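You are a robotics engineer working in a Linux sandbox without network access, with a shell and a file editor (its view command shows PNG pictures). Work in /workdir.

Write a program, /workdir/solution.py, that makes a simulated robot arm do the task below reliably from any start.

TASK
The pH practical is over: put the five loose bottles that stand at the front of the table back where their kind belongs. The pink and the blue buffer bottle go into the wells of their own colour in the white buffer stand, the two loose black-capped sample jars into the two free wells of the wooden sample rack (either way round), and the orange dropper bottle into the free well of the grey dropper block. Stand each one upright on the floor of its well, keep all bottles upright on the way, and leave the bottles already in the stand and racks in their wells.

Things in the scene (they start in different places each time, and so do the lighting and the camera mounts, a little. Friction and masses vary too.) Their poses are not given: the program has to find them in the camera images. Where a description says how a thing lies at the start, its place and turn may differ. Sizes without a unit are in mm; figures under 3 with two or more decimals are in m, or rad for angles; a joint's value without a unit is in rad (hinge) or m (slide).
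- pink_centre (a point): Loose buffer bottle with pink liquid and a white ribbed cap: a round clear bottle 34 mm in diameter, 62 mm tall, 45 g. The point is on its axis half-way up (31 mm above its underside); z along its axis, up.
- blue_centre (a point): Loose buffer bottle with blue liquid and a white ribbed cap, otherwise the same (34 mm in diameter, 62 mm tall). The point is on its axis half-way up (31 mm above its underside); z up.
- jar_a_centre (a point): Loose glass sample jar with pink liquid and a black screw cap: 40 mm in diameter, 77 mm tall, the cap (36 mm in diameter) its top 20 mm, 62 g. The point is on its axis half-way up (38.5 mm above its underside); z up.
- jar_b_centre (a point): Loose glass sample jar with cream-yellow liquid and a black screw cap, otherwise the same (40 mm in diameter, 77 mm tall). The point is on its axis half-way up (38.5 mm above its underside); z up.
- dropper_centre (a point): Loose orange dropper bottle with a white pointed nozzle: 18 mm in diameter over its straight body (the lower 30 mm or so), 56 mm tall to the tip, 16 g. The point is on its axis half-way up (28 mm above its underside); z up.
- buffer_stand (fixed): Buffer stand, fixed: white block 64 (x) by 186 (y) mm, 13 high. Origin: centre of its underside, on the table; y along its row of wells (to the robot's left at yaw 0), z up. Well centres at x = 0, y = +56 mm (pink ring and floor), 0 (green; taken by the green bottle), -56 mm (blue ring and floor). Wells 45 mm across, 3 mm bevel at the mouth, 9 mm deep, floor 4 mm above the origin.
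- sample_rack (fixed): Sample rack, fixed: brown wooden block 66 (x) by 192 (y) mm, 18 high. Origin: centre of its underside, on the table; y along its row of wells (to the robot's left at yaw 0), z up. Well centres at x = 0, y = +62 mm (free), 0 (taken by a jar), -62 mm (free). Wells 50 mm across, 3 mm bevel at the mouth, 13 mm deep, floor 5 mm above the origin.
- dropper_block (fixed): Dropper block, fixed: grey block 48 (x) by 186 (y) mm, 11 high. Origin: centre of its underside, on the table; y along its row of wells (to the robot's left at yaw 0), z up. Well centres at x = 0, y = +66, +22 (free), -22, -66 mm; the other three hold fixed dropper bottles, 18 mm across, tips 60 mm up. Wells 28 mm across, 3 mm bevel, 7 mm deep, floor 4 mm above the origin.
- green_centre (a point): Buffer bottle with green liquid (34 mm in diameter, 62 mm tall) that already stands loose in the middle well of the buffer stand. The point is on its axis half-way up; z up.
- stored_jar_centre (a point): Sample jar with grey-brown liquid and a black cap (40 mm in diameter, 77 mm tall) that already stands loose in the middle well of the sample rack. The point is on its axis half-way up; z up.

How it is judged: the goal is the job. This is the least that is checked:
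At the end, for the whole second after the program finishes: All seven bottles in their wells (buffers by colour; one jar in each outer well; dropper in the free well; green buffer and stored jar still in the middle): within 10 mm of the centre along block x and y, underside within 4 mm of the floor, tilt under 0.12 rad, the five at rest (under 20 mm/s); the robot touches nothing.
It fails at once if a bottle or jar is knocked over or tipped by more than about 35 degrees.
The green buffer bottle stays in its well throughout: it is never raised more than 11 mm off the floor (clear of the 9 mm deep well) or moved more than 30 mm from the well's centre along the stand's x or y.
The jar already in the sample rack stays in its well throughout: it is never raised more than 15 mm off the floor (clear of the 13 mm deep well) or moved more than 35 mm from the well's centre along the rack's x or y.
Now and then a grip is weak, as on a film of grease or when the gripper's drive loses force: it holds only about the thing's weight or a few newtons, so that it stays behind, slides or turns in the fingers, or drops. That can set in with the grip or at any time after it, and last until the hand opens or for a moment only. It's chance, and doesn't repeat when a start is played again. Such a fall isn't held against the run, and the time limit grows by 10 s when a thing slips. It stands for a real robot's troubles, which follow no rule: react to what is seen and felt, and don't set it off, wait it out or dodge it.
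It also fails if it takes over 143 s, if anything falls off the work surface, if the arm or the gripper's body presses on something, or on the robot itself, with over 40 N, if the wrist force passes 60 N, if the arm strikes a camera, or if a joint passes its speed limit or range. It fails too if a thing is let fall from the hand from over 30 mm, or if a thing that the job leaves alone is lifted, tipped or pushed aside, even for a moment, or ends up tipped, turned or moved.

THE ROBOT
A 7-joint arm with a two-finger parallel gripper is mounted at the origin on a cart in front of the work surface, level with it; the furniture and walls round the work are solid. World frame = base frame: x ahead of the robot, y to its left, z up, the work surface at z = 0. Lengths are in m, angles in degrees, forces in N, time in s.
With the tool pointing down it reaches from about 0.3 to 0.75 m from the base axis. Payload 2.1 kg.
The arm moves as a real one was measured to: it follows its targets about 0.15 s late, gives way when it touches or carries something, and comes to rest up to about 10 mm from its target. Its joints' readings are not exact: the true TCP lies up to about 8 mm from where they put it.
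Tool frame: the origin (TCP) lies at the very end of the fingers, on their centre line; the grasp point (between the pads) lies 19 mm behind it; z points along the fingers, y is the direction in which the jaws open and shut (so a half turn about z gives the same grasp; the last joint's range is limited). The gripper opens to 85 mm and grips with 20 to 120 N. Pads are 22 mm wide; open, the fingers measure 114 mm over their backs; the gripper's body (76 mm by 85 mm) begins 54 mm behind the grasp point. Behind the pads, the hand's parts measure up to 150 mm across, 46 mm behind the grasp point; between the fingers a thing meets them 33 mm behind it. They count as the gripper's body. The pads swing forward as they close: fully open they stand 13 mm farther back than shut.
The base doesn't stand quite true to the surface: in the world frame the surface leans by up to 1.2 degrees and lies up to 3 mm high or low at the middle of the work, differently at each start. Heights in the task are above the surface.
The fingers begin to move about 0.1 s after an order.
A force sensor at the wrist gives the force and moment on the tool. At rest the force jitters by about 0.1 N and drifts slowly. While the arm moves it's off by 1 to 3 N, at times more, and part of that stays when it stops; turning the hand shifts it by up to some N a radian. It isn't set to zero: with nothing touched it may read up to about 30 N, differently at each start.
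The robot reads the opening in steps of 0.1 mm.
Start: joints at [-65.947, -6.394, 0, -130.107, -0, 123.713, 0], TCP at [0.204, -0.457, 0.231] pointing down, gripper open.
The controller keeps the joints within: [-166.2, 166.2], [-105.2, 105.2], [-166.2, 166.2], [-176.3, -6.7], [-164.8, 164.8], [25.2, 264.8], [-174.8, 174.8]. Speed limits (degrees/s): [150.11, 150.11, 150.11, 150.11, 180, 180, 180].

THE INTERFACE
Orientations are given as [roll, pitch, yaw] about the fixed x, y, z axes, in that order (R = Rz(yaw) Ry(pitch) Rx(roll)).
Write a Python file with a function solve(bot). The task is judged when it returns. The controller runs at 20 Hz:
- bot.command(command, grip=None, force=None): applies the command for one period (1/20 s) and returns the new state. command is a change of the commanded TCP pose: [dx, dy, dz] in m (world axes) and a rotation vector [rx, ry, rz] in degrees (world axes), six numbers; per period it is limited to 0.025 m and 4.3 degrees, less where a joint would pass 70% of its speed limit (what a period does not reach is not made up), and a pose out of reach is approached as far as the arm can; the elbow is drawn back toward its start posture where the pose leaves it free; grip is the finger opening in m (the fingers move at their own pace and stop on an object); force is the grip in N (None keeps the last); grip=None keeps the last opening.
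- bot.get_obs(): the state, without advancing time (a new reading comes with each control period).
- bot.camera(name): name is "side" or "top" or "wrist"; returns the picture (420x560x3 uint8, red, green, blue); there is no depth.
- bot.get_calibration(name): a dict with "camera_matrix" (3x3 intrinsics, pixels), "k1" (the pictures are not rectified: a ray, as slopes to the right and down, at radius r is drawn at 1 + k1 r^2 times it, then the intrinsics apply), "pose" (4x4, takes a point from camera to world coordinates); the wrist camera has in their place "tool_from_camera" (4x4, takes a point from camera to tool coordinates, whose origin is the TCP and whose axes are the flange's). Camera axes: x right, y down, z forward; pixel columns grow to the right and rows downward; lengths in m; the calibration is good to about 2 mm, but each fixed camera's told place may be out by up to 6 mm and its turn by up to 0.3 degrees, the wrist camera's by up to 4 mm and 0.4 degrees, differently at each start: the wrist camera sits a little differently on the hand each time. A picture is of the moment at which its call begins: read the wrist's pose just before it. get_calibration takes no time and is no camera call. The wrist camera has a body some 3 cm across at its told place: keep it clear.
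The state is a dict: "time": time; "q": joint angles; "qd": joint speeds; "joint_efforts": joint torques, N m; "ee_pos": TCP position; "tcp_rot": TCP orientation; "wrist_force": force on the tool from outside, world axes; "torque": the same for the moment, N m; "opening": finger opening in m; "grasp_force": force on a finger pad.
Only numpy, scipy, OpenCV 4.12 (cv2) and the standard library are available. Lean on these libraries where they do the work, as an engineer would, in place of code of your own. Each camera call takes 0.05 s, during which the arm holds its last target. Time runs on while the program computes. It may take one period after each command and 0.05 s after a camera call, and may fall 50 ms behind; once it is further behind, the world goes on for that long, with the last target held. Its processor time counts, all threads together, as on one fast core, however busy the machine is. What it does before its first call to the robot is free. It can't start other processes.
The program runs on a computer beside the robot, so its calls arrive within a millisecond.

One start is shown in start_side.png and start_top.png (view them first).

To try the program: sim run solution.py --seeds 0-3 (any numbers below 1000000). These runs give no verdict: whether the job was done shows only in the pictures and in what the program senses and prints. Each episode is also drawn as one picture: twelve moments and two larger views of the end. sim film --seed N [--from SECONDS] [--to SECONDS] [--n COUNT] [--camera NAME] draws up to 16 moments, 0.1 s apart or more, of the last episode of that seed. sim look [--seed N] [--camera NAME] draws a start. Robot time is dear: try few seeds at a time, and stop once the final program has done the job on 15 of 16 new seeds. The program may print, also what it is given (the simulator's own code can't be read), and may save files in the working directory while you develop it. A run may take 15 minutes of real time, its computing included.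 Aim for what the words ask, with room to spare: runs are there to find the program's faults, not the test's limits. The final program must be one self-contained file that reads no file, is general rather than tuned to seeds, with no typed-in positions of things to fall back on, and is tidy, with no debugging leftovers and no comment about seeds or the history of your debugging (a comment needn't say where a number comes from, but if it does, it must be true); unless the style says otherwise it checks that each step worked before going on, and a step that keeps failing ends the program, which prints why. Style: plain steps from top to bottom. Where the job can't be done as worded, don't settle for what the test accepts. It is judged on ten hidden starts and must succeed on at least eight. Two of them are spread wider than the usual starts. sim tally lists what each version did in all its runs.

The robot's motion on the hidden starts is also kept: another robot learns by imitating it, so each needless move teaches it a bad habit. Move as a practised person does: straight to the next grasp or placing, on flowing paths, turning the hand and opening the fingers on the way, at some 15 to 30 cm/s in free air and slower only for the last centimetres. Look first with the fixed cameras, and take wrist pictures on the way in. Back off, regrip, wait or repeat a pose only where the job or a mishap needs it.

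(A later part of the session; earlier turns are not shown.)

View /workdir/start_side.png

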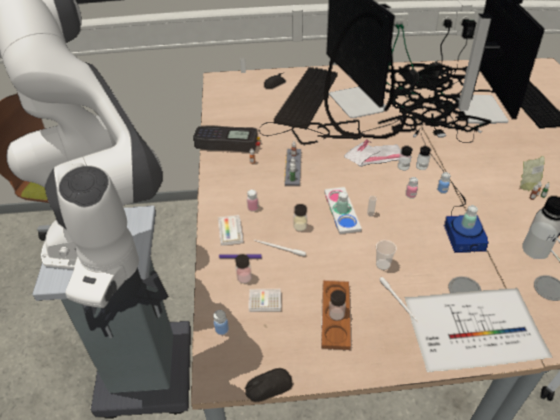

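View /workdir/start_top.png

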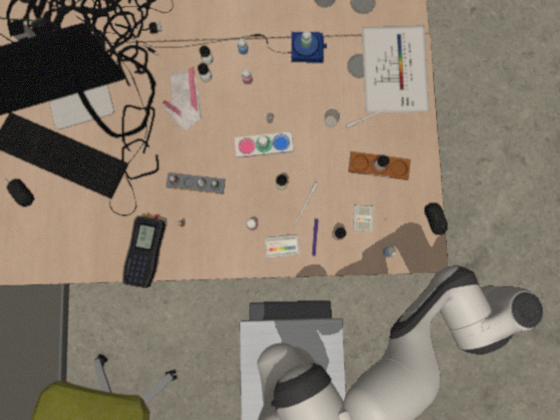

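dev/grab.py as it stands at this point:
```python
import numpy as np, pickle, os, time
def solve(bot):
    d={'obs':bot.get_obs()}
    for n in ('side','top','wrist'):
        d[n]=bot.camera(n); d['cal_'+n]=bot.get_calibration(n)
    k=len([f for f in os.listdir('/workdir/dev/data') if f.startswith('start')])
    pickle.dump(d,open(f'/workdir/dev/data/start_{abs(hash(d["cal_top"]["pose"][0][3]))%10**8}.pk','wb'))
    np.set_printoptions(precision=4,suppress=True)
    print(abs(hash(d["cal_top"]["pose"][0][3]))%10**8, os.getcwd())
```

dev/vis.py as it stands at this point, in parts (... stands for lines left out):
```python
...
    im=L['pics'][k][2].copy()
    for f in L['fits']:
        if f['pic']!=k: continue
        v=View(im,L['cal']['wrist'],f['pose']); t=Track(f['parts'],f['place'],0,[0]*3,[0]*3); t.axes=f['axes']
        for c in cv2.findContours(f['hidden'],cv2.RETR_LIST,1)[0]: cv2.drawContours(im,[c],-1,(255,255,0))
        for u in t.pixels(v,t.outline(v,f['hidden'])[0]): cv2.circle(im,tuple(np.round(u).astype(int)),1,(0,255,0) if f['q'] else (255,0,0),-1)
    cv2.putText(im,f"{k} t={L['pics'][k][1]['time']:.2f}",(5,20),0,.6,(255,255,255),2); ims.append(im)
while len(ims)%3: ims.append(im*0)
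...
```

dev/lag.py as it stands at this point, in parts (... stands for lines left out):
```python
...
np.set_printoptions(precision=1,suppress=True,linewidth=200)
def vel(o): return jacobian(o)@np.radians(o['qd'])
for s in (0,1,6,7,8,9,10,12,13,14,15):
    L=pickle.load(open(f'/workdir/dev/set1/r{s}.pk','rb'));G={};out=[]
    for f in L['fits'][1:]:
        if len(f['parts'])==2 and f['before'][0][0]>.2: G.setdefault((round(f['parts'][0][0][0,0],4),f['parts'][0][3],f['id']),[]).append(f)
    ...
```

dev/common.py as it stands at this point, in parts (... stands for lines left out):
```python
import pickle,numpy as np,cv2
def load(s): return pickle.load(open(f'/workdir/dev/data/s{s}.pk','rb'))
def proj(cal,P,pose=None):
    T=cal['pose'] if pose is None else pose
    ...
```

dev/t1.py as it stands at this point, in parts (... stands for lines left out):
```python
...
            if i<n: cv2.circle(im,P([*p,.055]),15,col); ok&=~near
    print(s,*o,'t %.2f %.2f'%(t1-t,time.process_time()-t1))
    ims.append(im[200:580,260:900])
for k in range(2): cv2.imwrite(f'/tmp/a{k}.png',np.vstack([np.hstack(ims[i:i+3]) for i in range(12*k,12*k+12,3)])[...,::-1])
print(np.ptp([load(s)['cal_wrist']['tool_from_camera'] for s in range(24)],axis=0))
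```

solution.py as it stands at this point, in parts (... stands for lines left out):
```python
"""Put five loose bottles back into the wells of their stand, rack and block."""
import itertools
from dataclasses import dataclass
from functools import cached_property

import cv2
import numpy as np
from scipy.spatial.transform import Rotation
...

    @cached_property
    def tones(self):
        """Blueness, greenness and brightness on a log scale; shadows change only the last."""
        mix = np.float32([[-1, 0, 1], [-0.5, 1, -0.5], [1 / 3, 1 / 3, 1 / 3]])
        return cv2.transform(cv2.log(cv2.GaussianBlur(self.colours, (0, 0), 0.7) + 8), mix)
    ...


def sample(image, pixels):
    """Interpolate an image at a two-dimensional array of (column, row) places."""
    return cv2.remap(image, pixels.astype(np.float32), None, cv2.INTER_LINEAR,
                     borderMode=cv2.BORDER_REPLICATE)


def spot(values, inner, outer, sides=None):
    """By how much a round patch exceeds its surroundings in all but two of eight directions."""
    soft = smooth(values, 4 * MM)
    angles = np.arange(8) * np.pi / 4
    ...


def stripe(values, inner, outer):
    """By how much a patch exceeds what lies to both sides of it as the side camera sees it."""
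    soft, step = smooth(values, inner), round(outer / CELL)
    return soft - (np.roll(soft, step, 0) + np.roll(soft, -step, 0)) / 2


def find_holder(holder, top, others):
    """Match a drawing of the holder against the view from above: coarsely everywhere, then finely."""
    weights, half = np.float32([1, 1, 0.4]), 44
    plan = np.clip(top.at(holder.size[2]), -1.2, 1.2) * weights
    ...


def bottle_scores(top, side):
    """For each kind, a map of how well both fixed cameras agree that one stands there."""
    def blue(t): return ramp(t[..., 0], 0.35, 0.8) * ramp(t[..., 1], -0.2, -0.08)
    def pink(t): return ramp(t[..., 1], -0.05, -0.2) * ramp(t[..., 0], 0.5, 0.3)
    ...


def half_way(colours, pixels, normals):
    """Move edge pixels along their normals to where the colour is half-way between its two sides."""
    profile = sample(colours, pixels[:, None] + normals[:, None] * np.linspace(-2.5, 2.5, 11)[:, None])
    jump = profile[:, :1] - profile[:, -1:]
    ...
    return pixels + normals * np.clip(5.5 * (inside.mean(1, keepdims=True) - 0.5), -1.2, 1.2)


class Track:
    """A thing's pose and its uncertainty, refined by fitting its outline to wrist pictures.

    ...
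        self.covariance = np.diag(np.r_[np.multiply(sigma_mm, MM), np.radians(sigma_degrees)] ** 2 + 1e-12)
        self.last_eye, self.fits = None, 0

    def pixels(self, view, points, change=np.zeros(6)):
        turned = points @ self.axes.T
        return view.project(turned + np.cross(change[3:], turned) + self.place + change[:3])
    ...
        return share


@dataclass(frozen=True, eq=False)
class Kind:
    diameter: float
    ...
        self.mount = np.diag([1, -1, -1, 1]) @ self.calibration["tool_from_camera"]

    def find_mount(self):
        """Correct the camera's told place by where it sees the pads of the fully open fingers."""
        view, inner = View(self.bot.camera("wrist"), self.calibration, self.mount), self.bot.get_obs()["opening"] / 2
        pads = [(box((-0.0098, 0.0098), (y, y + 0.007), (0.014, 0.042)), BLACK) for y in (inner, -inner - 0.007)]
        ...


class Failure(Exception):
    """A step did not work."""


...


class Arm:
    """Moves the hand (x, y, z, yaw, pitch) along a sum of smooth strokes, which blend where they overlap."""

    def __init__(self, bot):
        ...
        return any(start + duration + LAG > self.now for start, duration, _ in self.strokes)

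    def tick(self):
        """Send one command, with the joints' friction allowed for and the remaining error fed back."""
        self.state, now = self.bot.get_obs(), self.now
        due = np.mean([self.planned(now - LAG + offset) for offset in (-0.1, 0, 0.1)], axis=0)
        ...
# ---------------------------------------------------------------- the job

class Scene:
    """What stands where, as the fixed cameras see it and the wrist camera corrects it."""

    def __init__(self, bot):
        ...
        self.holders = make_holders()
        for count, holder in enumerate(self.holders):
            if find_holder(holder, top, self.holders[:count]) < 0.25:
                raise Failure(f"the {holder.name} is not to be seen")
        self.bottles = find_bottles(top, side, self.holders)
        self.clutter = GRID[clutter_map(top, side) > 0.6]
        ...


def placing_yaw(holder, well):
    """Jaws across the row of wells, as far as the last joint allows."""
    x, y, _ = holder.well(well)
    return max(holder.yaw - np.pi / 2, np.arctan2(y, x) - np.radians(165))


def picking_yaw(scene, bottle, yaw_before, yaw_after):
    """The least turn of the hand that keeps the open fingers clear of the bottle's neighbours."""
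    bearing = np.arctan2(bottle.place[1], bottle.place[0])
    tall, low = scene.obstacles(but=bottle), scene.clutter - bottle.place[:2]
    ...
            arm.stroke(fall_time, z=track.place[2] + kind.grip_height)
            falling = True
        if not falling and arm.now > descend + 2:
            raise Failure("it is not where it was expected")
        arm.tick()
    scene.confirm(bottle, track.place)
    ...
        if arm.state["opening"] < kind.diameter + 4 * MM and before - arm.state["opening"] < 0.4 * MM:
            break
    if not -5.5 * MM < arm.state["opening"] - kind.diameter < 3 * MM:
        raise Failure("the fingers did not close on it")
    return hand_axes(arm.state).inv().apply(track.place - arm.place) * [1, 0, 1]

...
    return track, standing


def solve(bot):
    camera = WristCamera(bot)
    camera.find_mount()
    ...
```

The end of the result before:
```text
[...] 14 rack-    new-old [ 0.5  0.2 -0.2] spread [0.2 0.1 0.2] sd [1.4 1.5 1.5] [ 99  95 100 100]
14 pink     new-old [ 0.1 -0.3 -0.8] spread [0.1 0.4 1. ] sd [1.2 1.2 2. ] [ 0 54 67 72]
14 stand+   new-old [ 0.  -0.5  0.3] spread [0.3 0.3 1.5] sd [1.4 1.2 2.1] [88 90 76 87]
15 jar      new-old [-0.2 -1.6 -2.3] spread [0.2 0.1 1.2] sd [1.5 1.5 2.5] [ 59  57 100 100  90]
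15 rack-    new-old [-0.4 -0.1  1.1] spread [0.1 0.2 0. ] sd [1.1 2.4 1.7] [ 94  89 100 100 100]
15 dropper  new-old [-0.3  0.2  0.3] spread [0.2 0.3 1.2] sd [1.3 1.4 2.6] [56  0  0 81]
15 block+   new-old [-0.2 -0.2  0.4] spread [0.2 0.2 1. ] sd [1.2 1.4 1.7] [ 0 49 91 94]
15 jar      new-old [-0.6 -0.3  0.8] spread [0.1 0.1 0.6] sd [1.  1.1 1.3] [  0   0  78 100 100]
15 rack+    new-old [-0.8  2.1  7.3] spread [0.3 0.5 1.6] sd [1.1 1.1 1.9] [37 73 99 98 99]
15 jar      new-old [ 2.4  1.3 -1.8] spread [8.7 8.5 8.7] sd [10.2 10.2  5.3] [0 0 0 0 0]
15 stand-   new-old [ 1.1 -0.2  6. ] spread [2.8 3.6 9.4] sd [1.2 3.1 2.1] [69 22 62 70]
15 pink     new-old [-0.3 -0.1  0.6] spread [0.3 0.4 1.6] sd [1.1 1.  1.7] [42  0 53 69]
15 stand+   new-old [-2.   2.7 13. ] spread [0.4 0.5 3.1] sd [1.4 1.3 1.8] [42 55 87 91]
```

```bash
cd /workdir/dev; python3 - <<'E'
import pickle,numpy as np
for s in (0,1,3,5,6,7,8,9,10,12,13,14,15):
    L=pickle.load(open(f'set1/r{s}.pk','rb'));S=L['steps']
    for i in range(5,len(S)-3):
        o,g=S[i][0],S[i][4]
        if g==0 and S[i-1][0]['grasp_force']>30 and o['grasp_force']<30:
            print(s,'%.2f z%.0f'%(o['time'],o['ee_pos'][2]*1e3),[(round(x[0]['grasp_force'],1),round(x[0]['opening']*1e3,1)) for x in S[i-2:i+9]])
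E
```

```text
6 16.83 z43 [(40.1, 37.1), (40.1, 37.1), (22.1, 37.9), (16.4, 38.2), (14.3, 38.3), (13.9, 38.3), (13.8, 38.3), (13.8, 38.3), (13.8, 38.3), (13.8, 38.3), (13.8, 38.3)]
8 11.45 z29 [(39.8, 33.5), (39.7, 33.5), (12.9, 34.0), (2.4, 34.3), (1.1, 34.3), (0.9, 34.3), (0.8, 34.3), (0.6, 34.3), (0.5, 34.3), (0.0, 33.4), (0.0, 25.5)]
9 29.21 z22 [(39.2, 16.4), (39.1, 16.4), (20.7, 17.0), (3.7, 17.8), (1.2, 18.0), (0.9, 18.0), (0.3, 18.0), (0.4, 15.3), (0.1, 12.0), (0.0, 4.1), (0.0, 0.1)]
12 12.33 z40 [(44.1, 36.2), (43.8, 36.2), (27.8, 36.6), (25.4, 36.7), (24.9, 36.7), (24.7, 36.7), (24.7, 36.7), (24.7, 36.7), (24.7, 36.7), (24.7, 36.7), (24.7, 36.7)]
```

```bash
cd /workdir; cp solution.py dev/v1.py; cat > solution.py <<'E'
"""Put five loose bottles back into the wells of their stand, rack and block.

The fixed cameras give every thing's place to a centimetre or two. On the way to each bottle and
each well, the thing's outline is fitted to wrist pictures, which brings that to about a millimetre.
A bottle is lowered until the wrist feels the floor of its well. Units: m, rad, N, s.
"""
import itertools
from collections import deque
from dataclasses import dataclass, field
from functools import cached_property

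import cv2
import numpy as np
from scipy.spatial.transform import Rotation

cv2.setNumThreads(1)
MM = 0.001


class Failure(Exception):
    """A step did not work."""


def ramp(value, zero, one):
    return np.clip((value - zero) / (one - zero), 0, 1)


def turn(yaw, pitch=0.0):
    return Rotation.from_euler("ZY", [yaw, pitch]).as_matrix()


def cylinder(radius, bottom, top):
    angles = np.linspace(0, 2 * np.pi, 36, endpoint=False)
    return np.array([(radius * np.cos(a), radius * np.sin(a), z) for z in (bottom, top) for a in angles])


def box(xs, ys, zs):
    return np.array(list(itertools.product(xs, ys, zs)), float)


# ---------------------------------------------------------------- the things

# How a part differs from what lies behind it, as weights on blueness, greenness and brightness.
WHITE, BLACK, ORANGE = (1.2, -1.2, 0), (0, 0, -0.25), (-0.8, 0, 0)
BLUE, PINK, CLEAR = (0.6, 0, 0), (-0.2, -1.2, 0), (0, 0, 0)


@dataclass(frozen=True)
class Kind:
    radius: float
    height: float
    grip_height: float   # of the fingertips above the underside
    parts: list          # (corners, contrast) of body and cap, as they show in pictures


def buffer_kind(liquid):
    return Kind(0.017, 0.062, 0.022,
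                [(cylinder(0.0159, 0.0033, 0.0365), liquid), (cylinder(0.01385, 0.0465, 0.0602), WHITE)])


KINDS = {
    "jar": Kind(0.020, 0.077, 0.033, [(cylinder(0.0196, 0.002, 0.04), CLEAR), (cylinder(0.01765, 0.058, 0.0753), BLACK)]),
    "blue buffer": buffer_kind(BLUE),
    "pink buffer": buffer_kind(PINK),
    "dropper": Kind(0.009, 0.056, 0.016, [(cylinder(0.0089, 0.002, 0.03), ORANGE), (cylinder(0.0064, 0.0358, 0.046), WHITE)]),
}


@dataclass(eq=False)
class Bottle:
    name: str
    place: np.ndarray          # of the middle of its underside
    state: str = "standing"    # or "lost", "lying", "reached", "held", "stored"
    heading: float = 0.0       # from underside to cap, when lying
    not_at: list = field(default_factory=list)

    @property
    def kind(self):
        return KINDS[self.name]


@dataclass(eq=False)
class Holder:
    name: str
    size: tuple
    floor: float               # of its wells, above the table
    residents: tuple           # (y, radius, height) of the bottles that stay in it
    contrast: tuple
    tone: tuple                # against the table, from above
    marks: tuple = ()          # (y, radius, tone) of what stands out on it from above
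    label: float = 0.0         # the height up to which a label hides its front
    place: np.ndarray = None
    yaw: float = 0.0
    track: object = None

    @property
    def parts(self):
        x, y, z = self.size
        corners = box((-x / 2, x / 2), (-y / 2, y / 2), (0, z))
        corners[:4, 2] = np.maximum(corners[:4, 2], self.label)
        return [(corners, self.contrast)]

    def well(self, y):
        return self.place + turn(self.yaw) @ [0, y, self.floor]

    def covers(self, points, margin):
        local = (points - self.place[:2]) @ turn(self.yaw)[:2, :2]
        return (np.abs(local) < np.array(self.size[:2]) / 2 + margin).all(-1)


def make_holders():
    stand = Holder("buffer stand", (0.064, 0.186, 0.013), 0.004, ((0, 0.02, 0.062),), WHITE, (0.3, 0, 0.1),
                   marks=((0.056, 0.025, (-0.1, -0.5, -0.2)), (0, 0.025, (0.4, 0.15, -0.2)),
                          (-0.056, 0.025, (1.1, 0.05, -0.3))))
    rack = Holder("sample rack", (0.066, 0.192, 0.018), 0.005, ((0, 0.024, 0.077),), ORANGE, (-0.7, 0.05, -0.6),
                  marks=((0, 0.022, (0.1, 0, -1.0)),))
    block = Holder("dropper block", (0.048, 0.186, 0.011), 0.004,
                   tuple((y, 0.009, 0.056) for y in (0.066, -0.022, -0.066)), WHITE, (0.3, 0, -0.45), label=0.009)
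    return stand, rack, block


# ---------------------------------------------------------------- pictures

class View:
    """One picture with the calibration, camera pose and camera velocity it was taken with."""

    def __init__(self, image, calibration, pose, velocity=np.zeros(3)):
        self.image, self.pose, self.velocity = image, pose, velocity
        self.matrix, self.k1 = calibration["camera_matrix"], calibration["k1"]

    @cached_property
    def colours(self):
        return self.image.astype(np.float32)

    @cached_property
    def tones(self):
        """Blueness, greenness and brightness on a log scale; shadows change only the last."""
        mix = np.float32([[-1, 0, 1], [-0.5, 1, -0.5], [1 / 3, 1 / 3, 1 / 3]])
        return cv2.transform(cv2.log(cv2.GaussianBlur(self.colours, (0, 0), 0.7) + 8), mix)

    def project(self, points):
        local = (points - self.pose[:3, 3]) @ self.pose[:3, :3]
        slope = local[..., :2] / np.maximum(local[..., 2:], 0.01)
        square = np.minimum((slope ** 2).sum(-1, keepdims=True), 1.5)
        return slope * (1 + self.k1 * square) * self.matrix.diagonal()[:2] + self.matrix[:2, 2]


def sample(image, pixels):
    """Interpolate an image at a two-dimensional array of (column, row) places."""
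    return cv2.remap(image, pixels.astype(np.float32), None, cv2.INTER_LINEAR, borderMode=cv2.BORDER_REPLICATE)


# ---------------------------------------------------------------- fixed cameras

CELL = 2.5 * MM
GRID = np.stack(np.meshgrid(np.arange(0.2, 0.84, CELL), np.arange(-0.58, 0.58, CELL), indexing="ij"), -1)
IN_REACH = np.abs(np.linalg.norm(GRID, axis=-1) - 0.535) < 0.265


class Plan:
    """A fixed camera's tones, relative to the table's, as maps of level planes over the grid."""

    def __init__(self, bot, name):
        calibration = bot.get_calibration(name)
        self.view = View(bot.camera(name), calibration, calibration["pose"])
        self.table = np.float32(0)
        self.table = np.median(self.at(0)[IN_REACH][::7], axis=0)

    def at(self, height):
        points = np.dstack([GRID, np.full(GRID.shape[:2], height)])
        return sample(self.view.tones, self.view.project(points)) - self.table


def smooth(values, radius):
    return cv2.GaussianBlur(values, (0, 0), radius / 2 / CELL)


def spread(values, radius):
    size = 2 * round(radius / CELL) + 1
    return cv2.dilate(values, cv2.getStructuringElement(cv2.MORPH_ELLIPSE, (size, size)))


def spot(values, inner, outer):
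    """By how much a round patch exceeds its surroundings in all but two of eight directions."""
    soft = smooth(values, 4 * MM)
    around = [np.roll(soft, (round(outer / CELL * np.cos(a)), round(outer / CELL * np.sin(a))), (0, 1))
              for a in np.arange(8) * np.pi / 4]
    return smooth(values, inner) - np.sort(around, axis=0)[-3]


def stripe(values, inner, outer):
    """By how much a patch exceeds what lies to both sides of it as the side camera sees it."""
    soft, step = smooth(values, inner), round(outer / CELL)
    return soft - (np.roll(soft, step, 0) + np.roll(soft, -step, 0)) / 2


def away_from(places, distance):
    clear = np.ones(GRID.shape[:2], bool)
    for place in places:
        clear &= np.hypot(GRID[..., 0] - place[0], GRID[..., 1] - place[1]) > distance
    return clear


def best_place(scores):
    return np.append(GRID[np.unravel_index(scores.argmax(), scores.shape)], 0.0)


def find_holder(holder, top, others):
    """Match a drawing of the holder against the view from above: coarsely everywhere, then finely."""
    weights, half = np.float32([1, 1, 0.4]), 44
    plan = np.clip(top.at(holder.size[2]), -1.2, 1.2) * weights
    plan = cv2.copyMakeBorder(plan, half, half, half, half, cv2.BORDER_REPLICATE)
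    allowed = IN_REACH.copy()
    for other in others:
        allowed &= ~other.covers(GRID, 20 * MM)
    offsets = np.stack(np.mgrid[-half:half + 1, -half:half + 1], -1) * CELL
    outside = (np.abs(offsets) - np.array(holder.size[:2]) / 2).max(-1)
    drawing = ramp(outside, CELL, -CELL)[..., None] * holder.tone
    for y, radius, tone in holder.marks:
        drawing[np.linalg.norm(offsets - [0, y], axis=-1) < radius] = tone
    mask = outside < 15 * MM
    drawing = (drawing - drawing[mask].mean(0)) * mask[..., None] * weights
    drawing = np.dstack([drawing / np.linalg.norm(drawing), mask]).astype(np.float32)

    def best_match(part, step, yaws, where):
        part = np.ascontiguousarray(part[::step, ::step])
        energy, scores = cv2.transform(part ** 2, np.ones((1, 3))), []
        for yaw in yaws:
            turned = cv2.warpAffine(drawing, cv2.getRotationMatrix2D((half, half), np.degrees(yaw), 1),
                                    drawing.shape[:2])[::step, ::step]
            product = cv2.matchTemplate(part, turned[..., :3].copy(), cv2.TM_CCORR)
            total = cv2.matchTemplate(energy, turned[..., 3].copy(), cv2.TM_CCORR)
            scores.append(step * product / np.sqrt(total + 10 / step ** 2) * where)
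        k, i, j = np.unravel_index(np.argmax(scores), np.shape(scores))
        return yaws[k], i * step, j * step, np.max(scores)

    yaw, i, j, _ = best_match(plan, 4, np.radians(np.arange(-72, 73, 12)), allowed[::4, ::4])
    i, j = max(i - 6, 0), max(j - 6, 0)
    part = plan[i:i + 2 * half + 13, j:j + 2 * half + 13]
    holder.yaw, di, dj, score = best_match(part, 1, yaw + np.radians(np.arange(-10, 11, 2)), 1)
    if score < 0.25:
        raise Failure(f"the {holder.name} is not to be seen")
    holder.place = np.append(GRID[i + di, j + dj], 0.0)


def not_table(tones):
    """How surely tones are those of something other than bare table, lit or shaded."""
    return np.maximum(ramp(np.hypot(tones[..., 0], tones[..., 1]), 0.08, 0.18), ramp(tones[..., 2], -0.9, -1.2))


def clutter_map(top, side):
    above = top.at(0.015)
    return np.minimum(np.maximum(not_table(above), ramp(above[..., 2], -0.3, -0.6)), not_table(side.at(0.015)))


def bottle_scores(top, side, clutter):
    """For each kind, a map of how well both fixed cameras agree that one stands there."""
    def from_side(evidence):
        return spread(evidence, 14 * MM)   # the two cameras disagree by up to about this much

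    above, body = top.at(0.058), side.at(0.019)
    white_cap = ramp(spot(above[..., 0] - above[..., 1], 10 * MM, 26 * MM), 0, 0.2)
    white_cap *= ramp(smooth(above[..., 1], 8 * MM), -0.28, -0.18)
    side_cap = ramp(smooth(side.at(0.057)[..., 0], 8 * MM), 0.03, 0.2)
    liquids = {"blue buffer": ramp(body[..., 0], 0.3, 0.7) * ramp(body[..., 1], -0.22, -0.12),
               "pink buffer": ramp(body[..., 1], -0.05, -0.2) * ramp(body[..., 0], 0.45, 0.25)}
    scores = {name: white_cap * from_side(side_cap * ramp(stripe(liquid, 12 * MM, 26 * MM), 0, 0.6))
              for name, liquid in liquids.items()}

    black_cap = ramp(spot(-top.at(0.075)[..., 2], 16 * MM, 26 * MM), 0, 1.2)
    darkness = -side.at(0.07)[..., 2]
    side_cap = np.maximum(ramp(stripe(darkness, 12 * MM, 28 * MM), 0, 1), 0.6 * ramp(smooth(darkness, 12 * MM), 0.7, 1.3))
    scores["jar"] = black_cap * from_side(side_cap * ramp(smooth(body[..., 2], 12 * MM), -1.1, -0.7))

    speck = ramp(spot(np.linalg.norm(top.at(0.03) * np.float32([1, 1, 0.5]), axis=-1), 9 * MM, 19 * MM), 0, 0.25)
    alone = ramp(smooth(clutter, 40 * MM), 0.35, 0.2)
    orange = ramp(stripe(ramp(body[..., 0], -0.1, -0.7), 9 * MM, 16 * MM), 0, 0.6)
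    scores["dropper"] = speck * alone * from_side(orange)
    return {name: smooth(score, 5 * MM) * IN_REACH for name, score in scores.items()}


class Scene:
    """What stands where, as the fixed cameras see it and the wrist camera corrects it."""

    def __init__(self, bot):
        self.first_top, side = Plan(bot, "top"), Plan(bot, "side")
        self.holders, self.bottles = make_holders(), []
        self.clutter = clutter_map(self.first_top, side)
        self.loose_ground = IN_REACH.copy()
        for count, holder in enumerate(self.holders):
            find_holder(holder, self.first_top, self.holders[:count])
            self.loose_ground &= ~holder.covers(GRID, 15 * MM)
        scores = bottle_scores(self.first_top, side, self.clutter)
        for name in ("jar", "jar", "blue buffer", "pink buffer", "dropper"):
            free = self.loose_ground & away_from([bottle.place for bottle in self.bottles], 40 * MM)
            self.bottles.append(Bottle(name, best_place(scores[name] * free)))
        self.unconfirmed = {thing: thing.place.copy() for thing in (*self.holders, *self.bottles)}
        self.pairs, self.error_plane = [], np.zeros((3, 3))

    @staticmethod
    def terms(places):
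        return np.insert(3 * (places[..., :2] - [0.5, 0]), 0, 1, axis=-1)

    def correct(self, places):
        """Where places on the table, as the top camera has them, are for the arm."""
        return np.insert(places[..., :2], 2, 0, axis=-1) + self.terms(places) @ self.error_plane

    def confirm(self, thing, place):
        """Take a wrist measurement, and learn from it the top camera's error and the table's lean."""
        thing.place = place.copy()
        if thing in self.unconfirmed:
            self.pairs.append((self.unconfirmed.pop(thing), thing.place))
            seen, measured = np.swapaxes(self.pairs, 0, 1)
            terms = self.terms(seen)
            self.error_plane = np.linalg.solve(terms.T @ terms + np.diag([0.1, 1, 1]), terms.T @ (measured - seen))
            for other, place in self.unconfirmed.items():
                other.place = self.correct(place)

    def obstacles(self, but=None):
        """Rows of (x, y, radius, top) for every bottle on the table."""
        rows = [(*bottle.place[:2], bottle.kind.radius, bottle.place[2] + bottle.kind.height)
                for bottle in self.bottles if bottle is not but]
        rows += [(*holder.well(y)[:2], radius, holder.well(y)[2] + height)
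                 for holder in self.holders for y, radius, height in holder.residents]
        return np.array(rows)

    def look_again(self, bot, bottle):
        """The likeliest place of a lost bottle: where something new lies, or one of its kind stands."""
        top, side = Plan(bot, "top"), Plan(bot, "side")
        self.clutter = clutter_map(top, side)
        now, before = top.at(0.025), self.first_top.at(0.025)
        new = ramp(np.linalg.norm((now - before) * np.float32([1, 1, 0.4]), axis=-1), 0.08, 0.2) * not_table(now)
        new = smooth(new, 2 * bottle.kind.radius) * IN_REACH
        standing = bottle_scores(top, side, self.clutter)[bottle.name] * self.loose_ground
        others = [2 * other.place - self.correct(other.place) for other in self.bottles if other is not bottle]
        place = best_place((new + 0.2 * standing) * away_from(others, 35 * MM) * away_from(bottle.not_at, 30 * MM))
        self.unconfirmed.pop(bottle, None)
        return place


# ---------------------------------------------------------------- wrist camera

def half_way(colours, pixels, normals):
    """Move edge pixels along their normals to where the colour is half-way between its two sides."""
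    profile = sample(colours, pixels[:, None] + normals[:, None] * np.linspace(-2.5, 2.5, 11)[:, None])
    jump = profile[:, :1] - profile[:, -1:]
    inside = ((profile - profile[:, -1:]) * jump).sum(-1) / ((jump ** 2).sum(-1) + 1)
    return pixels + normals * np.clip(5.5 * (inside.mean(1, keepdims=True) - 0.5), -1.2, 1.2)


E
python3 - <<'E'
o=open('dev/v1.py').read()
t=o[o.index('class Track:'):o.index('@dataclass(frozen=True')]
t=t.replace('''    def pixels(self''','''    @property
    def scatter(self):
        """The standard deviation of its place on the table."""
        return np.sqrt(self.covariance.diagonal()[:2].max())

    def pixels(self''',1)
open('solution.py','a').write(t)
E
cat >> solution.py <<'E'
class WristCamera:
    """The hand's frame has its origin at the TCP, z up the fingers and y along the jaws."""

    def __init__(self, bot):
        self.bot, self.calibration = bot, bot.get_calibration("wrist")
        self.mount = np.diag([1, -1, -1, 1]) @ self.calibration["tool_from_camera"]
        self.last_shot = 0.0

    def find_mount(self):
        """Correct the camera's told place by where it sees the pads of the fully open fingers."""
        inner = self.bot.get_obs()["opening"] / 2
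        pads = [(box((-0.0098, 0.0098), (y, y + 0.007), (0.014, 0.042)), BLACK) for y in (inner, -inner - 0.007)]
        back = MM * np.array([(-16, 50, 10), (-16, 70, 10), (-16, 70, 50), (-10, 43, 50), (-10, 48, 18)])
        track = Track(pads, [0, 0, 0], np.eye(3), [3, 3, 3], [0, 0, 0])
        if not track.update(self.shoot()[1], self.mask(back, back * [1, -1, 1])):
            print("The fingers are not clear in the wrist picture; going by the camera's told place.")
        self.mount[:3, 3] -= track.place

    def ready(self):
        return self.bot.get_obs()["time"] > self.last_shot + 0.27

    def shoot(self):
        """Return one picture as a view of the world and as a view of the hand, and the fingers as solids."""
        state = self.bot.get_obs()
        image, self.last_shot = self.bot.camera("wrist"), state["time"]
        hand = np.eye(4)
        hand[:3, :3], hand[:3, 3] = hand_axes(state), state["ee_pos"]
        velocity = (jacobian(state) @ np.radians(state["qd"]))[:3]
        finger = MM * np.array([(-11, -1, 0), (11, -1, 0), (-11, 11, 0), (12, -1, 45), (-14, 30, 35),
                                (-14, 70, 60), (20, -4, 60)]) + [0, state["opening"] / 2, 0]
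        return (View(image, self.calibration, hand @ self.mount, velocity), View(image, self.calibration, self.mount),
                (finger, finger * [1, -1, 1]))

    def mask(self, *solids):
        """Where the picture's border and convex solids, given in the hand's frame, hide the view."""
        hidden, view = np.full((420, 560), 255, np.uint8), View(None, self.calibration, self.mount)
        hidden[4:-4, 4:-4] = 0
        for corners in solids:
            cv2.fillConvexPoly(hidden, cv2.convexHull(view.project(corners).astype(np.int32)), 255)
        return hidden


# ---------------------------------------------------------------- motion

PERIOD, LAG = 0.05, 0.15
GRIP_FORCE = 40
FINGER_ROOM = 16 * MM      # between each open pad and the bottle
LINKS = ((0, 0.333, 0), (0, 0, -90), (0, 0.316, 90), (0.0825, 0, 90), (-0.0825, 0.384, -90), (0, 0, 90), (0.088, 0, 90))
JOINT_FRICTION = np.radians([0, 0.4, 0.15, 0.05, 1.1, 1.4, 0.25])   # how far a moving joint trails its target
JOINT_DRAG = np.array([-0.02, 0.02, -0.02, 0.05, 0.01, 0.03, 0])    # its lag beyond LAG
GAIN_P, GAIN_I, GAIN_D = 0.33, 2.5, 0.03
TRIM_LIMIT = np.repeat([15 * MM, np.radians(3)], 3)


def hand_axes(state):
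    return Rotation.from_euler("xyz", state["tcp_rot"], degrees=True).as_matrix() * [1, -1, -1]


def jacobian(state):
    """How the TCP moves and turns with each joint; LINKS are the arm's Denavit-Hartenberg parameters."""
    frame, axes, origins = np.eye(4), [], []
    for (along, up, twist), angle in zip(LINKS, state["q"]):
        link = np.eye(4)
        link[:3, :3] = Rotation.from_euler("XZ", [twist, angle], degrees=True).as_matrix()
        link[:3, 3] = up * link[:3, 2] + [along, 0, 0]
        frame = frame @ link
        axes.append(frame[:3, 2])
        origins.append(frame[:3, 3])
    return np.c_[np.cross(axes, state["ee_pos"] - np.array(origins)), axes].T


def difference(pose, place, axes):
    return np.r_[pose[:3] - place, Rotation.from_matrix(turn(*pose[3:]) @ axes.T).as_rotvec()]


def ease(share):
    return 0.5 - 0.5 * np.cos(np.pi * np.clip(share, 0, 1))


def unease(share):
    return np.arccos(1 - 2 * np.clip(share, 0, 1)) / np.pi


class Arm:
    """Moves the hand (x, y, z, yaw, pitch) along a sum of smooth strokes, which blend where they overlap."""

    def __init__(self, bot):
        self.bot, self.state = bot, bot.get_obs()
        self.sent_place, self.sent_axes = self.place, hand_axes(self.state)
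        self.home = np.r_[self.place, np.radians(self.state["tcp_rot"][2]), 0]
        self.goal, self.strokes, self.grip = self.home.copy(), [], None
        self.trim, self.error, self.error_time = np.zeros(6), np.zeros(6), 0.0
        self.forces = deque([self.state["wrist_force"][2]], 24)

    @property
    def now(self):
        return self.bot.get_obs()["time"]

    @property
    def place(self):
        return np.array(self.state["ee_pos"])

    @property
    def pressure(self):
        """The upward force on the hand beyond what it has felt over the last second."""
        return self.forces[-1] - np.median(self.forces)

    def planned(self, time):
        return self.goal - sum((1 - ease((time - start) / duration)) * change for start, duration, change in self.strokes)

    def stroke(self, duration, delay=0.0, **target):
        goal = np.array([target.get(name, old) for name, old in zip(("x", "y", "z", "yaw", "pitch"), self.goal)])
        self.strokes.append((self.now + delay, duration, goal - self.goal))
        self.goal = goal

    def halt(self):
        self.goal, self.strokes = self.planned(self.now), []

    def time_left(self):
        return max((start + duration + LAG - self.now for start, duration, _ in self.strokes), default=0)

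    def tick(self):
        """Send one command, with the joints' friction allowed for and the remaining error fed back."""
        self.state, now = self.bot.get_obs(), self.now
        due = np.mean([self.planned(now - LAG + offset) for offset in (-0.1, 0, 0.1)], axis=0)
        present, ahead = self.planned(now), self.planned(now + PERIOD)
        error = np.clip(difference(due, self.place, hand_axes(self.state)), -TRIM_LIMIT, TRIM_LIMIT)
        rate = (error - self.error) / max(now - self.error_time, PERIOD)
        self.error, self.error_time = error, now
        self.trim = np.clip(self.trim + GAIN_I * PERIOD * error, -TRIM_LIMIT, TRIM_LIMIT)
        columns = jacobian(self.state)
        speeds = np.linalg.pinv(columns, 0.02) @ difference(ahead, present[:3], turn(*present[3:])) / PERIOD
        push = self.trim + GAIN_P * error + GAIN_D * rate
        push += columns @ (JOINT_FRICTION * np.tanh(speeds / 0.03) + JOINT_DRAG * speeds)
        step, spin = np.split(difference(ahead, self.sent_place, self.sent_axes) + push, 2)
        step *= min(1, 0.024 / (np.linalg.norm(step) + 1e-9))
        spin *= min(1, np.radians(4) / (np.linalg.norm(spin) + 1e-9))
        self.sent_place, self.sent_axes = self.sent_place + step, Rotation.from_rotvec(spin).as_matrix() @ self.sent_axes
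        self.state = self.bot.command([*step, *np.degrees(spin)], self.grip, GRIP_FORCE)
        self.forces.append(self.state["wrist_force"][2])
        self.strokes = [stroke for stroke in self.strokes if stroke[0] + stroke[1] + 2 * LAG > now]

    def wait(self, seconds):
        for _ in range(round(seconds / PERIOD)):
            self.tick()

    def finish(self):
        """Run the strokes out and let the hand arrive."""
        self.wait(self.time_left())
        for _ in range(20):
            if np.linalg.norm(self.place - self.goal[:3]) < 2.5 * MM:
                break
            self.tick()

    def steer(self, target, also_height):
        """Bend the move under way toward a better-known target."""
        self.stroke(0.35, x=target[0], y=target[1], z=target[2] if also_height else self.goal[2])

    def arch(self, target, yaw, obstacles, hang=0.0, fall_time=1.0):
        """Start up and over everything in the way; return the times of leaving and of being free to start down.

        hang is how far a held thing reaches below the fingertips.
        """
        start = self.goal.copy()
        way, swing = target[:2] - start[:2], abs(yaw - start[3])
        across = 0.3 + max(np.linalg.norm(way) / 0.21, swing / 0.8, 0.2)
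        times = np.linspace(0, across, 80)
        share = ease(times / across)
        gaps = np.linalg.norm(start[:2] + share[:, None, None] * way - obstacles[:, :2], axis=-1) - obstacles[:, 2]
        needed = np.where(gaps < 0.07, obstacles[:, 3] + 0.018, 0.07).max(1) + hang
        under_way = np.minimum(share, 1 - share) * max(np.linalg.norm(way), 0.05 * swing) > 3 * MM
        peak = max(needed.max() + 0.012, target[2])
        rise_time = 0.3 + abs(peak - start[2]) / 0.17
        cleared = rise_time * unease((needed - start[2]) / max(peak - start[2], MM))
        delay = np.max(cleared - times, where=under_way, initial=0)
        spare = fall_time * unease((peak - needed) / max(peak - target[2], MM))
        self.stroke(rise_time if peak > start[2] else max(rise_time, across), z=peak)
        self.stroke(across, delay, x=target[0], y=target[1], yaw=yaw)
        return self.now + delay, self.now + max(delay + np.max(times - spare, where=under_way, initial=0), rise_time)

    def go(self, target, yaw, obstacles, hang=0.0):
        _, clear = self.arch(target, yaw, obstacles, hang)
        self.stroke(1.0, clear - self.now, z=target[2])
        self.finish()

    def touch_down(self, lowest):
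        """Follow the descent under way with a creep until the hand feels support; tell whether it did."""
        touched = False
        while not touched and self.planned(self.now - LAG)[2] > lowest:
            if self.goal[2] > self.planned(self.now + 0.25)[2] - 6 * MM:
                self.stroke(0.2, z=self.goal[2] - 0.02 * PERIOD)
            self.tick()
            touched = self.pressure > 3
        self.goal, self.strokes = self.planned(self.now - LAG), []
        self.goal[2] = self.place[2]
        return touched

    def open(self, radius, room=FINGER_ROOM):
        self.grip = 2 * (radius + room)
        self.wait(0.3)

    def close(self, radius):
        """Close the fingers; tell whether they hold something of that radius."""
        self.grip = 0.0
        for _ in range(20):
            before = self.state["opening"]
            self.tick()
            if self.state["opening"] < 2 * radius + 4 * MM and before - self.state["opening"] < 0.4 * MM:
                break
        return -7 * MM < self.state["opening"] - 2 * radius < 3 * MM

    def empty(self):
        return self.state["opening"] < 10 * MM


# ---------------------------------------------------------------- one bottle

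class Job:
    """The steps that take one bottle to one well. Each leaves bottle.state at what has to be done next."""

    def __init__(self, arm, camera, scene, bottle, holder, well):
        self.arm, self.camera, self.scene = arm, camera, scene
        self.bottle, self.kind, self.holder, self.well = bottle, bottle.kind, holder, well
        self.in_hand, self.lean = np.zeros(3), 0.0   # the held bottle's underside and pitch in the hand's frame
        self.picked_at, self.high_landing, self.failures = None, None, 0

    def fail(self, state, reason):
        self.bottle.state = state
        raise Failure(reason)

    def placing_yaw(self):
        """Jaws across the row of wells, as far as the last joint allows."""
        x, y, _ = self.holder.well(self.well)
        return max(self.holder.yaw - np.pi / 2, np.arctan2(y, x) - np.radians(162))

    def picking_yaw(self):
        """The least turn of the hand that keeps the open fingers clear of the bottle's neighbours."""
        centre, radius = self.bottle.place[:2], self.kind.radius
        tall = self.scene.obstacles(but=self.bottle)
        low = self.scene.correct(GRID[self.scene.clutter > 0.6])[:, :2] - centre
        low = low[np.abs(np.linalg.norm(low, axis=1) - radius - 0.04) < 0.025]
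        before, after = self.arm.goal[3], self.placing_yaw()

        def cost(yaw):
            def gap(points, half_width, half_length):
                local = np.abs(points @ turn(yaw)[:2, :2]) - [half_width, radius + half_length]
                return np.linalg.norm(np.maximum(local, 0), axis=1)
            crowding = (ramp(gap(tall[:, :2] - centre, 0.018, 0.042) - tall[:, 2], 0.02, -0.02) ** 2).sum()
            litter = ramp(gap(low, 0.011, 0.027), 0.012, 0).sum()
            return 20 * crowding + 0.05 * litter + (yaw - before) ** 2 / 2 + (yaw - after) ** 2

        return min(np.arctan2(centre[1], centre[0]) + np.radians(np.arange(-155, 60, 5)), key=cost)

    def reach(self):
        """Bring the open fingers round the bottle, watching it on the way in."""
        arm, camera, bottle, kind = self.arm, self.camera, self.bottle, self.kind
        track = Track(kind.parts, bottle.place, np.eye(3), [10, 10, 4], [0.7, 0.7, 0])
        grip_point, falling = [0, 0, kind.grip_height], False
        leave, clear = arm.arch(track.place + grip_point, self.picking_yaw(), self.scene.obstacles(), fall_time=1.05)
        while not falling or arm.time_left() > 0:
            if arm.now > leave + LAG:
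                arm.grip = 2 * (kind.radius + FINGER_ROOM)
            near = arm.now > leave and np.linalg.norm(arm.place[:2] - track.place[:2]) < 0.12
            above = arm.place[2] > track.place[2] + kind.height - 0.01
            if near and camera.ready() and (above or track.scatter > 2.5 * MM):
                view, _, fingers = camera.shoot()
                if track.update(view, camera.mask(*fingers)):
                    arm.steer(track.place + grip_point, falling)
            if not falling and arm.now >= clear and track.fits:
                arm.stroke(1.05, z=track.place[2] + kind.grip_height)
                falling = True
            if not falling and arm.now > clear + 1.5:
                self.fail("lost", "it is not where it was expected")
            if falling and arm.pressure > 8:
                arm.halt()
                bottle.place = track.place
                self.fail("standing", "a finger met something on the way down")
            arm.tick()
        self.scene.confirm(bottle, track.place)
        arm.finish()
        bottle.state = "reached"

    def grasp(self):
        arm = self.arm
        if not arm.close(self.kind.radius):
            arm.open(self.kind.radius)
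            self.fail("standing", "the fingers did not close on it")
        self.in_hand, self.lean = (self.bottle.place - arm.place) @ hand_axes(arm.state) * [1, 0, 1], 0.0
        self.picked_at, self.bottle.state = arm.goal.copy(), "held"

    def put_back(self):
        """Stand a weakly held bottle down where it has just been picked up, and let go for a fresh grip."""
        arm = self.arm
        arm.halt()
        x, y, z, yaw, _ = self.picked_at
        arm.stroke(0.5, x=x, y=y, z=z, yaw=yaw)
        if arm.goal[2] - arm.planned(arm.now)[2] < 0:
            arm.wait(0.35)
        arm.touch_down(z + MM)
        arm.open(self.kind.radius, 10 * MM)
        self.fail("reached" if self.seen_upright(self.bottle.place) else "standing", "the grip went weak")

    def seen_upright(self, place):
        """Whether a wrist picture shows the bottle standing at that place."""
        view, _, fingers = self.camera.shoot()
        track = Track(self.kind.parts, place, np.eye(3), [3, 3, 2], [2, 2, 0])
        return track.update(view, self.camera.mask(*fingers), any_background=True) > 0

    def check_in_hand(self, hand_view, fingers):
        """Take note if the bottle has slid or turned in the fingers."""
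        track = Track(self.kind.parts, self.in_hand, turn(0, self.lean), [4, 0.5, 7], [0.5, 6, 0])
        if track.update(hand_view, self.camera.mask(*fingers), any_background=True) > 0.65:
            lean = np.arcsin(track.axes[0, 2])
            if np.linalg.norm(track.place - self.in_hand) > 6 * MM or abs(lean - self.lean) > np.radians(7):
                print(f"The {self.bottle.name} has shifted in the fingers.")
                self.arm.stroke(0.5, pitch=-lean)
                self.in_hand, self.lean = track.place * [1, 0, 1], lean

    def check_held(self):
        if self.arm.empty():
            self.arm.halt()
            self.bottle.place = np.append(self.arm.place[:2], self.bottle.place[2])
            self.fail("lost", "it slid out of the fingers")

    def carry(self):
        """Take the bottle to its well, watching both on the way in, and lower it until it stands."""
        arm, camera, holder, kind = self.arm, self.camera, self.holder, self.kind
        track = holder.track or Track(holder.parts, holder.place, turn(holder.yaw), [8, 8, 4], [0.7, 0.7, 2])
        holder.track, yaw, falling, width = None, self.placing_yaw(), False, arm.state["opening"]

        def target(height=0.0):
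            floor = track.place + track.axes @ [0, self.well, holder.floor + height]
            return floor - turn(yaw, -self.lean) @ self.in_hand

        leave, clear = arm.arch(target(), yaw, self.scene.obstacles(but=self.bottle), -self.in_hand[2], 1.1)
        while not falling or arm.place[2] > target(0.03)[2]:
            weak = arm.state["grasp_force"] < 0.7 * GRIP_FORCE or arm.state["opening"] < width - 2.5 * MM
            if weak and self.picked_at is not None and arm.place[2] < self.picked_at[2] + 0.012:
                self.put_back()
            if arm.now > leave:
                self.picked_at = None
            self.check_held()
            near = np.linalg.norm(arm.place[:2] - target()[:2]) < 0.12
            if arm.now > leave and (near or weak) and camera.ready() and arm.place[2] > target(0.04)[2]:
                view, hand_view, fingers = camera.shoot()
                self.check_in_hand(hand_view, fingers)
                body = cylinder(kind.radius + 2 * MM, 0, kind.height) @ turn(0, self.lean).T + self.in_hand
                if near:
                    track.update(view, camera.mask(*fingers, body))
                    arm.steer(target(3 * MM), falling)
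            if not falling and arm.now >= clear and track.fits:
                arm.stroke(1.1, z=target(3 * MM)[2])
                falling = True
            if (not falling and arm.now > clear + 1.5) or (falling and arm.pressure > 8):
                arm.halt()
                self.fail("held", f"it did not find its way into the {holder.name}")
            arm.tick()
        touched = arm.touch_down(target(-8 * MM)[2])
        self.check_held()
        if not touched and arm.state["grasp_force"] > 0.7 * GRIP_FORCE and not self.seen_upright(holder.well(self.well)):
            self.fail("held", "it did not meet the floor of its well")
        too_high = arm.place[2] - target()[2] > min(holder.size[2] - holder.floor - MM, 7 * MM)
        if too_high and self.high_landing is None:
            self.high_landing = arm.place[2]
            self.fail("held", "it came down on the rim of its well")
        holder.track, holder.yaw = track, np.arctan2(track.axes[1, 0], track.axes[0, 0])
        self.scene.confirm(holder, track.place)

    def release(self):
        arm = self.arm
        self.bottle.place = arm.place + hand_axes(arm.state) @ self.in_hand
        arm.open(self.kind.radius, 14 * MM)
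        upright = self.seen_upright(self.bottle.place)
        arm.stroke(0.8, 0.4, pitch=0)
        if not upright:
            self.fail("lost", "it is not seen standing in its well")
        self.bottle.state = "stored"

    # After a mishap.

    def inspect(self, place):
        """Look at a place from above; tell whether the bottle stands or lies there, and note how."""
        arm, bottle, kind = self.arm, self.bottle, self.kind
        yaw = np.arctan2(place[1], place[0]) - np.pi / 2
        arm.go(np.append(place[:2], 0.13), yaw, self.scene.obstacles())
        arm.open(0.0425, 0)
        arm.wait(0.3)
        well = self.holder.well(self.well)
        if np.linalg.norm((place - well)[:2]) < 0.02 and self.seen_upright(well):
            bottle.place, bottle.state = well, "stored"
            return True
        view, _, fingers = self.camera.shoot()
        hidden = self.camera.mask(*fingers)
        upright = Track(kind.parts, place, np.eye(3), [12, 12, 5], [0.7, 0.7, 0])
        solid = [(corners, contrast if any(contrast) else WHITE) for corners, contrast in kind.parts]
        guesses = [Track(solid, place + [0, 0, kind.radius] - turn(heading) @ [kind.height / 2, 0, 0],
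                         turn(heading, np.pi / 2), [12, 12, 3], [1, 1, 8]) for heading in np.arange(24) * np.pi / 12]
        for guess in guesses:
            guess.update(view, hidden)
        shares = [guess.update(view, hidden) for guess in guesses]
        lying = guesses[np.argmax(shares)]
        if upright.update(view, hidden) > max(max(shares), 0.55):
            bottle.place, bottle.state = upright.place, "standing"
        elif max(shares):
            bottle.place, bottle.state = lying.place, "lying"
            bottle.heading = np.arctan2(lying.axes[1, 2], lying.axes[0, 2])
        return bottle.state != "lost"

    def search(self):
        """Look for a lost bottle where it was last, then stand back and ask the fixed cameras."""
        arm, scene = self.arm, self.scene
        if self.inspect(self.bottle.place):
            return
        arm.go(arm.home[:3], arm.home[3], scene.obstacles())
        place = scene.look_again(arm.bot, self.bottle)
        self.bottle.place = scene.correct(place)
        if not self.inspect(self.bottle.place):
            self.bottle.not_at.append(place)
            self.fail("lost", "it is not where the fixed cameras suggest")

    def free_spot(self):
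        """The nearest bare piece of table with room for the hand to lean to both sides."""
        scene = self.scene
        room = cv2.distanceTransform(np.uint8(scene.clutter < 0.6), cv2.DIST_L2, 3) * CELL
        usable = (room > 0.03) & (np.abs(np.linalg.norm(GRID, axis=-1) - 0.52) < 0.1)
        spots, tall = scene.correct(GRID[usable]), scene.obstacles(but=self.bottle)
        outward = spots[:, :2] / np.linalg.norm(spots[:, :2], axis=1, keepdims=True)
        offsets = tall[:, :2] - spots[:, None, :2]
        along, across = (np.abs(np.einsum("ski,si->sk", offsets, way)) for way in (outward[:, ::-1] * [1, -1], outward))
        margin = np.minimum(np.maximum(along - 0.2, across - 0.095).min(1), room[usable] - 0.05)
        return spots[np.argmax(np.minimum(margin, 0.01) - 0.02 * np.linalg.norm(spots - self.bottle.place, axis=1))]

    def stand_up(self):
        """Lay a fallen bottle on a free spot, take it there with the hand leaning, and swing it upright."""
        arm, bottle, kind, obstacles = self.arm, self.bottle, self.kind, self.scene.obstacles(but=self.bottle)

        def grip():
            if not arm.close(kind.radius):
                let_go()
                self.fail("lost", "the fingers did not close on it")

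        def let_go():
            bottle.place = self.scene.correct(arm.place)
            arm.open(kind.radius, 12 * MM)
            arm.stroke(1.0, z=arm.goal[2] + 0.09)
            arm.stroke(1.4, 0.4, pitch=0)
            arm.finish()

        # Take it from straight above, with the fingertips just off the table.
        waist = bottle.place + turn(bottle.heading) @ [kind.grip_height + 2 * MM, 0, -kind.radius]
        sideways = np.arctan2(waist[1], waist[0]) - np.radians(70)
        swing = (bottle.heading - sideways + np.pi / 2) % np.pi - np.pi / 2
        cap_ahead = np.cos(sideways + swing - bottle.heading) > 0
        arm.grip = 2 * (kind.radius + 12 * MM)
        arm.go(waist + [0, 0, 0.008], sideways + swing, self.scene.obstacles())
        arm.touch_down(waist[2] - 0.015)
        tips_raised = 0.013 * (arm.grip / 0.085) ** 2
        table, height = arm.place[2] + tips_raised, max(kind.radius - 0.012, 0.003)
        arm.stroke(0.4, z=table + height)
        arm.finish()
        grip()

        # Lay it down across the arm's reach and take it again, leaning toward its cap.
        free = self.free_spot()
        arm.go(free + [0, 0, height + 0.01], np.arctan2(free[1], free[0]) - np.pi / 2, obstacles, 0.01)
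        self.check_held()
        arm.touch_down(free[2] - 0.01)
        table = arm.place[2] - height
        arm.open(kind.radius, 6 * MM)
        leaning, upright = np.radians((50, -40) if cap_ahead else (-40, 50))
        arm.stroke(0.7, z=table + max(kind.radius - 0.003, 0.0115))
        arm.stroke(1.4, pitch=leaning)
        arm.finish()
        grip()

        # Swing it up and stand it down.
        arm.stroke(0.9, z=table + kind.grip_height + 0.03)
        arm.stroke(2.2, 0.4, pitch=upright)
        arm.stroke(0.7, 2.2, z=table + kind.grip_height + 0.012)
        arm.finish()
        arm.touch_down(table + kind.grip_height - 0.012)
        let_go()
        bottle.state = "standing"


def plan_jobs(arm, camera, scene):
    """The jobs in the order of least travel.

    Each holder's well on the wrist camera's side comes first: the holder's end is in view from above it.
    """
    (stand, rack, block), (jar_a, jar_b, blue, pink, dropper) = scene.holders, scene.bottles
    plans = []
    for first_jar, second_jar in ((jar_a, jar_b), (jar_b, jar_a)):
        jobs = [(pink, stand, 0.056), (blue, stand, -0.056), (first_jar, rack, 0.062), (second_jar, rack, -0.062),
                (dropper, block, 0.022)]
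        legs = np.array([(bottle.place, holder.well(well)) for bottle, holder, well in jobs])
        for order in itertools.permutations(range(5)):
            if order.index(0) < order.index(1) and order.index(2) < order.index(3):
                stops = np.vstack([arm.place, *legs[list(order)]])
                plans.append((np.linalg.norm(np.diff(stops, axis=0), axis=1).sum(), [jobs[i] for i in order]))
    return deque(Job(arm, camera, scene, *job) for job in min(plans, key=lambda plan: plan[0])[1])


def solve(bot):
    camera = WristCamera(bot)
    camera.find_mount()
    try:
        scene = Scene(bot)
    except Failure as failure:
        print(f"Giving up: {failure}.")
        return
    arm = Arm(bot)
    jobs = plan_jobs(arm, camera, scene)

    while jobs:
        job, bottle = jobs[0], jobs[0].bottle
        try:
            if bottle.state == "lost":
                job.search()
            if bottle.state == "lying":
                job.stand_up()
            if bottle.state == "standing":
                job.reach()
            if bottle.state == "reached":
                job.grasp()
            if bottle.state == "held":
                job.carry()
                job.release()
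            jobs.popleft()
        except Failure as failure:
            job.failures += 1
            print(f"{arm.now:.1f} s, {bottle.name}: {failure}.")
            if job.failures > 5:
                print(f"Giving up: the {bottle.name} keeps failing.")
                break
            if bottle.state == "lost" and bottle.not_at:
                jobs.rotate(-1)   # another bottle may be hiding it

    arm.stroke(0.8, z=arm.goal[2] + 0.08)
    arm.wait(arm.time_left())
    if not jobs:
        print("All five bottles stand in their wells.")
E
python3 - <<'E'
w=open('/workdir/dev/wrap.py').read()
a=w.index('_p=place'); b=w.index('def solve(bot):')
w=w[:a]+'''_r=Job.release
def _rel(s):
    t=s.holder.track; w=t.place+t.axes@[0,s.well,s.holder.floor]; p=s.arm.place+hand_axes(s.arm.state)@s.in_hand
    try: _r(s)
    finally: print('%.1f'%s.arm.now,s.bottle.name,'off',(p-w)*1e3,'sd %.1f q %.2f'%(t.scatter*1e3,_L['fits'][-1]['q']))
Job.release=_rel
'''+w[b:]
open('/workdir/dev/wrap.py','w').write(w)
v=open('/workdir/dev/vis.py').read()
v=v.replace("f['place'],0,","f['place'],f['axes'],").replace("t.outline(v,f['hidden'])","t.outline(v,f['hidden'],True)")
open('/workdir/dev/vis.py','w').write(v)
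E
cat > dev/t9.py <<'E'
# offline: in-hand fit with the wide prior, and the standing check on full and on empty wells
import sys,pickle; sys.path.insert(0,'/workdir')
from solution import *
np.set_printoptions(precision=1,suppress=True,linewidth=200)
R={};S={};E={};W={};rng=np.random.default_rng(0)
for s in (6,7,9,10,12,13,14,15):
    L=pickle.load(open(f'/workdir/dev/set1/r{s}.pk','rb'));F=L['fits'][1:]
    for i,f in enumerate(F):
        P=f['parts']
        if len(P)==1: continue
        r=P[0][0][0,0];n='jar' if r>.019 else 'dropper' if r<.01 else 'blue buffer' if P[0][3][0]>0 else 'pink buffer'
        v=View(L['pics'][f['pic']][2],L['cal']['wrist'],f['pose']);p=f['before'][0]
        if p[0]<.2:
            for D,d in((R,0),(W,1)):
                t=Track(KINDS[n].parts,p+d*np.array([0,0,.012]),np.eye(3),[4,.5,7],[.5,6,0]);q=t.update(v,f['hidden'],True)
                D.setdefault(n,[]).append([q*100,*(t.place-p)*1e3,np.degrees(np.arcsin(t.axes[0,2]))])
        elif F[i-1]['parts'].__len__()==1 and f['t']-F[i-1]['t']<1.6 and L['pics'][f['pic']][1]['ee_pos'][2]<.07:
            t=Track(KINDS[n].parts,p,np.eye(3),[3,3,2],[2,2,0]);S.setdefault(n,[]).append(t.fit(v,f['hidden'],t.covariance,True)[2]*100)
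            g=F[i-3];v=View(L['pics'][g['pic']][2],L['cal']['wrist'],g['pose']);E.setdefault(n,[]).append(t.fit(v,g['hidden'],t.covariance,True)[2]*100)
for n in R:
    for D in(R,W):
        a=np.array(D[n]);b=a[a[:,0]>65];print(n,len(a),len(b),'med',np.median(b,0),'min',b.min(0),'max',b.max(0))
    print('   full',np.array(S[n]),'empty',np.array(E[n]))
E
python3 dev/t9.py
```

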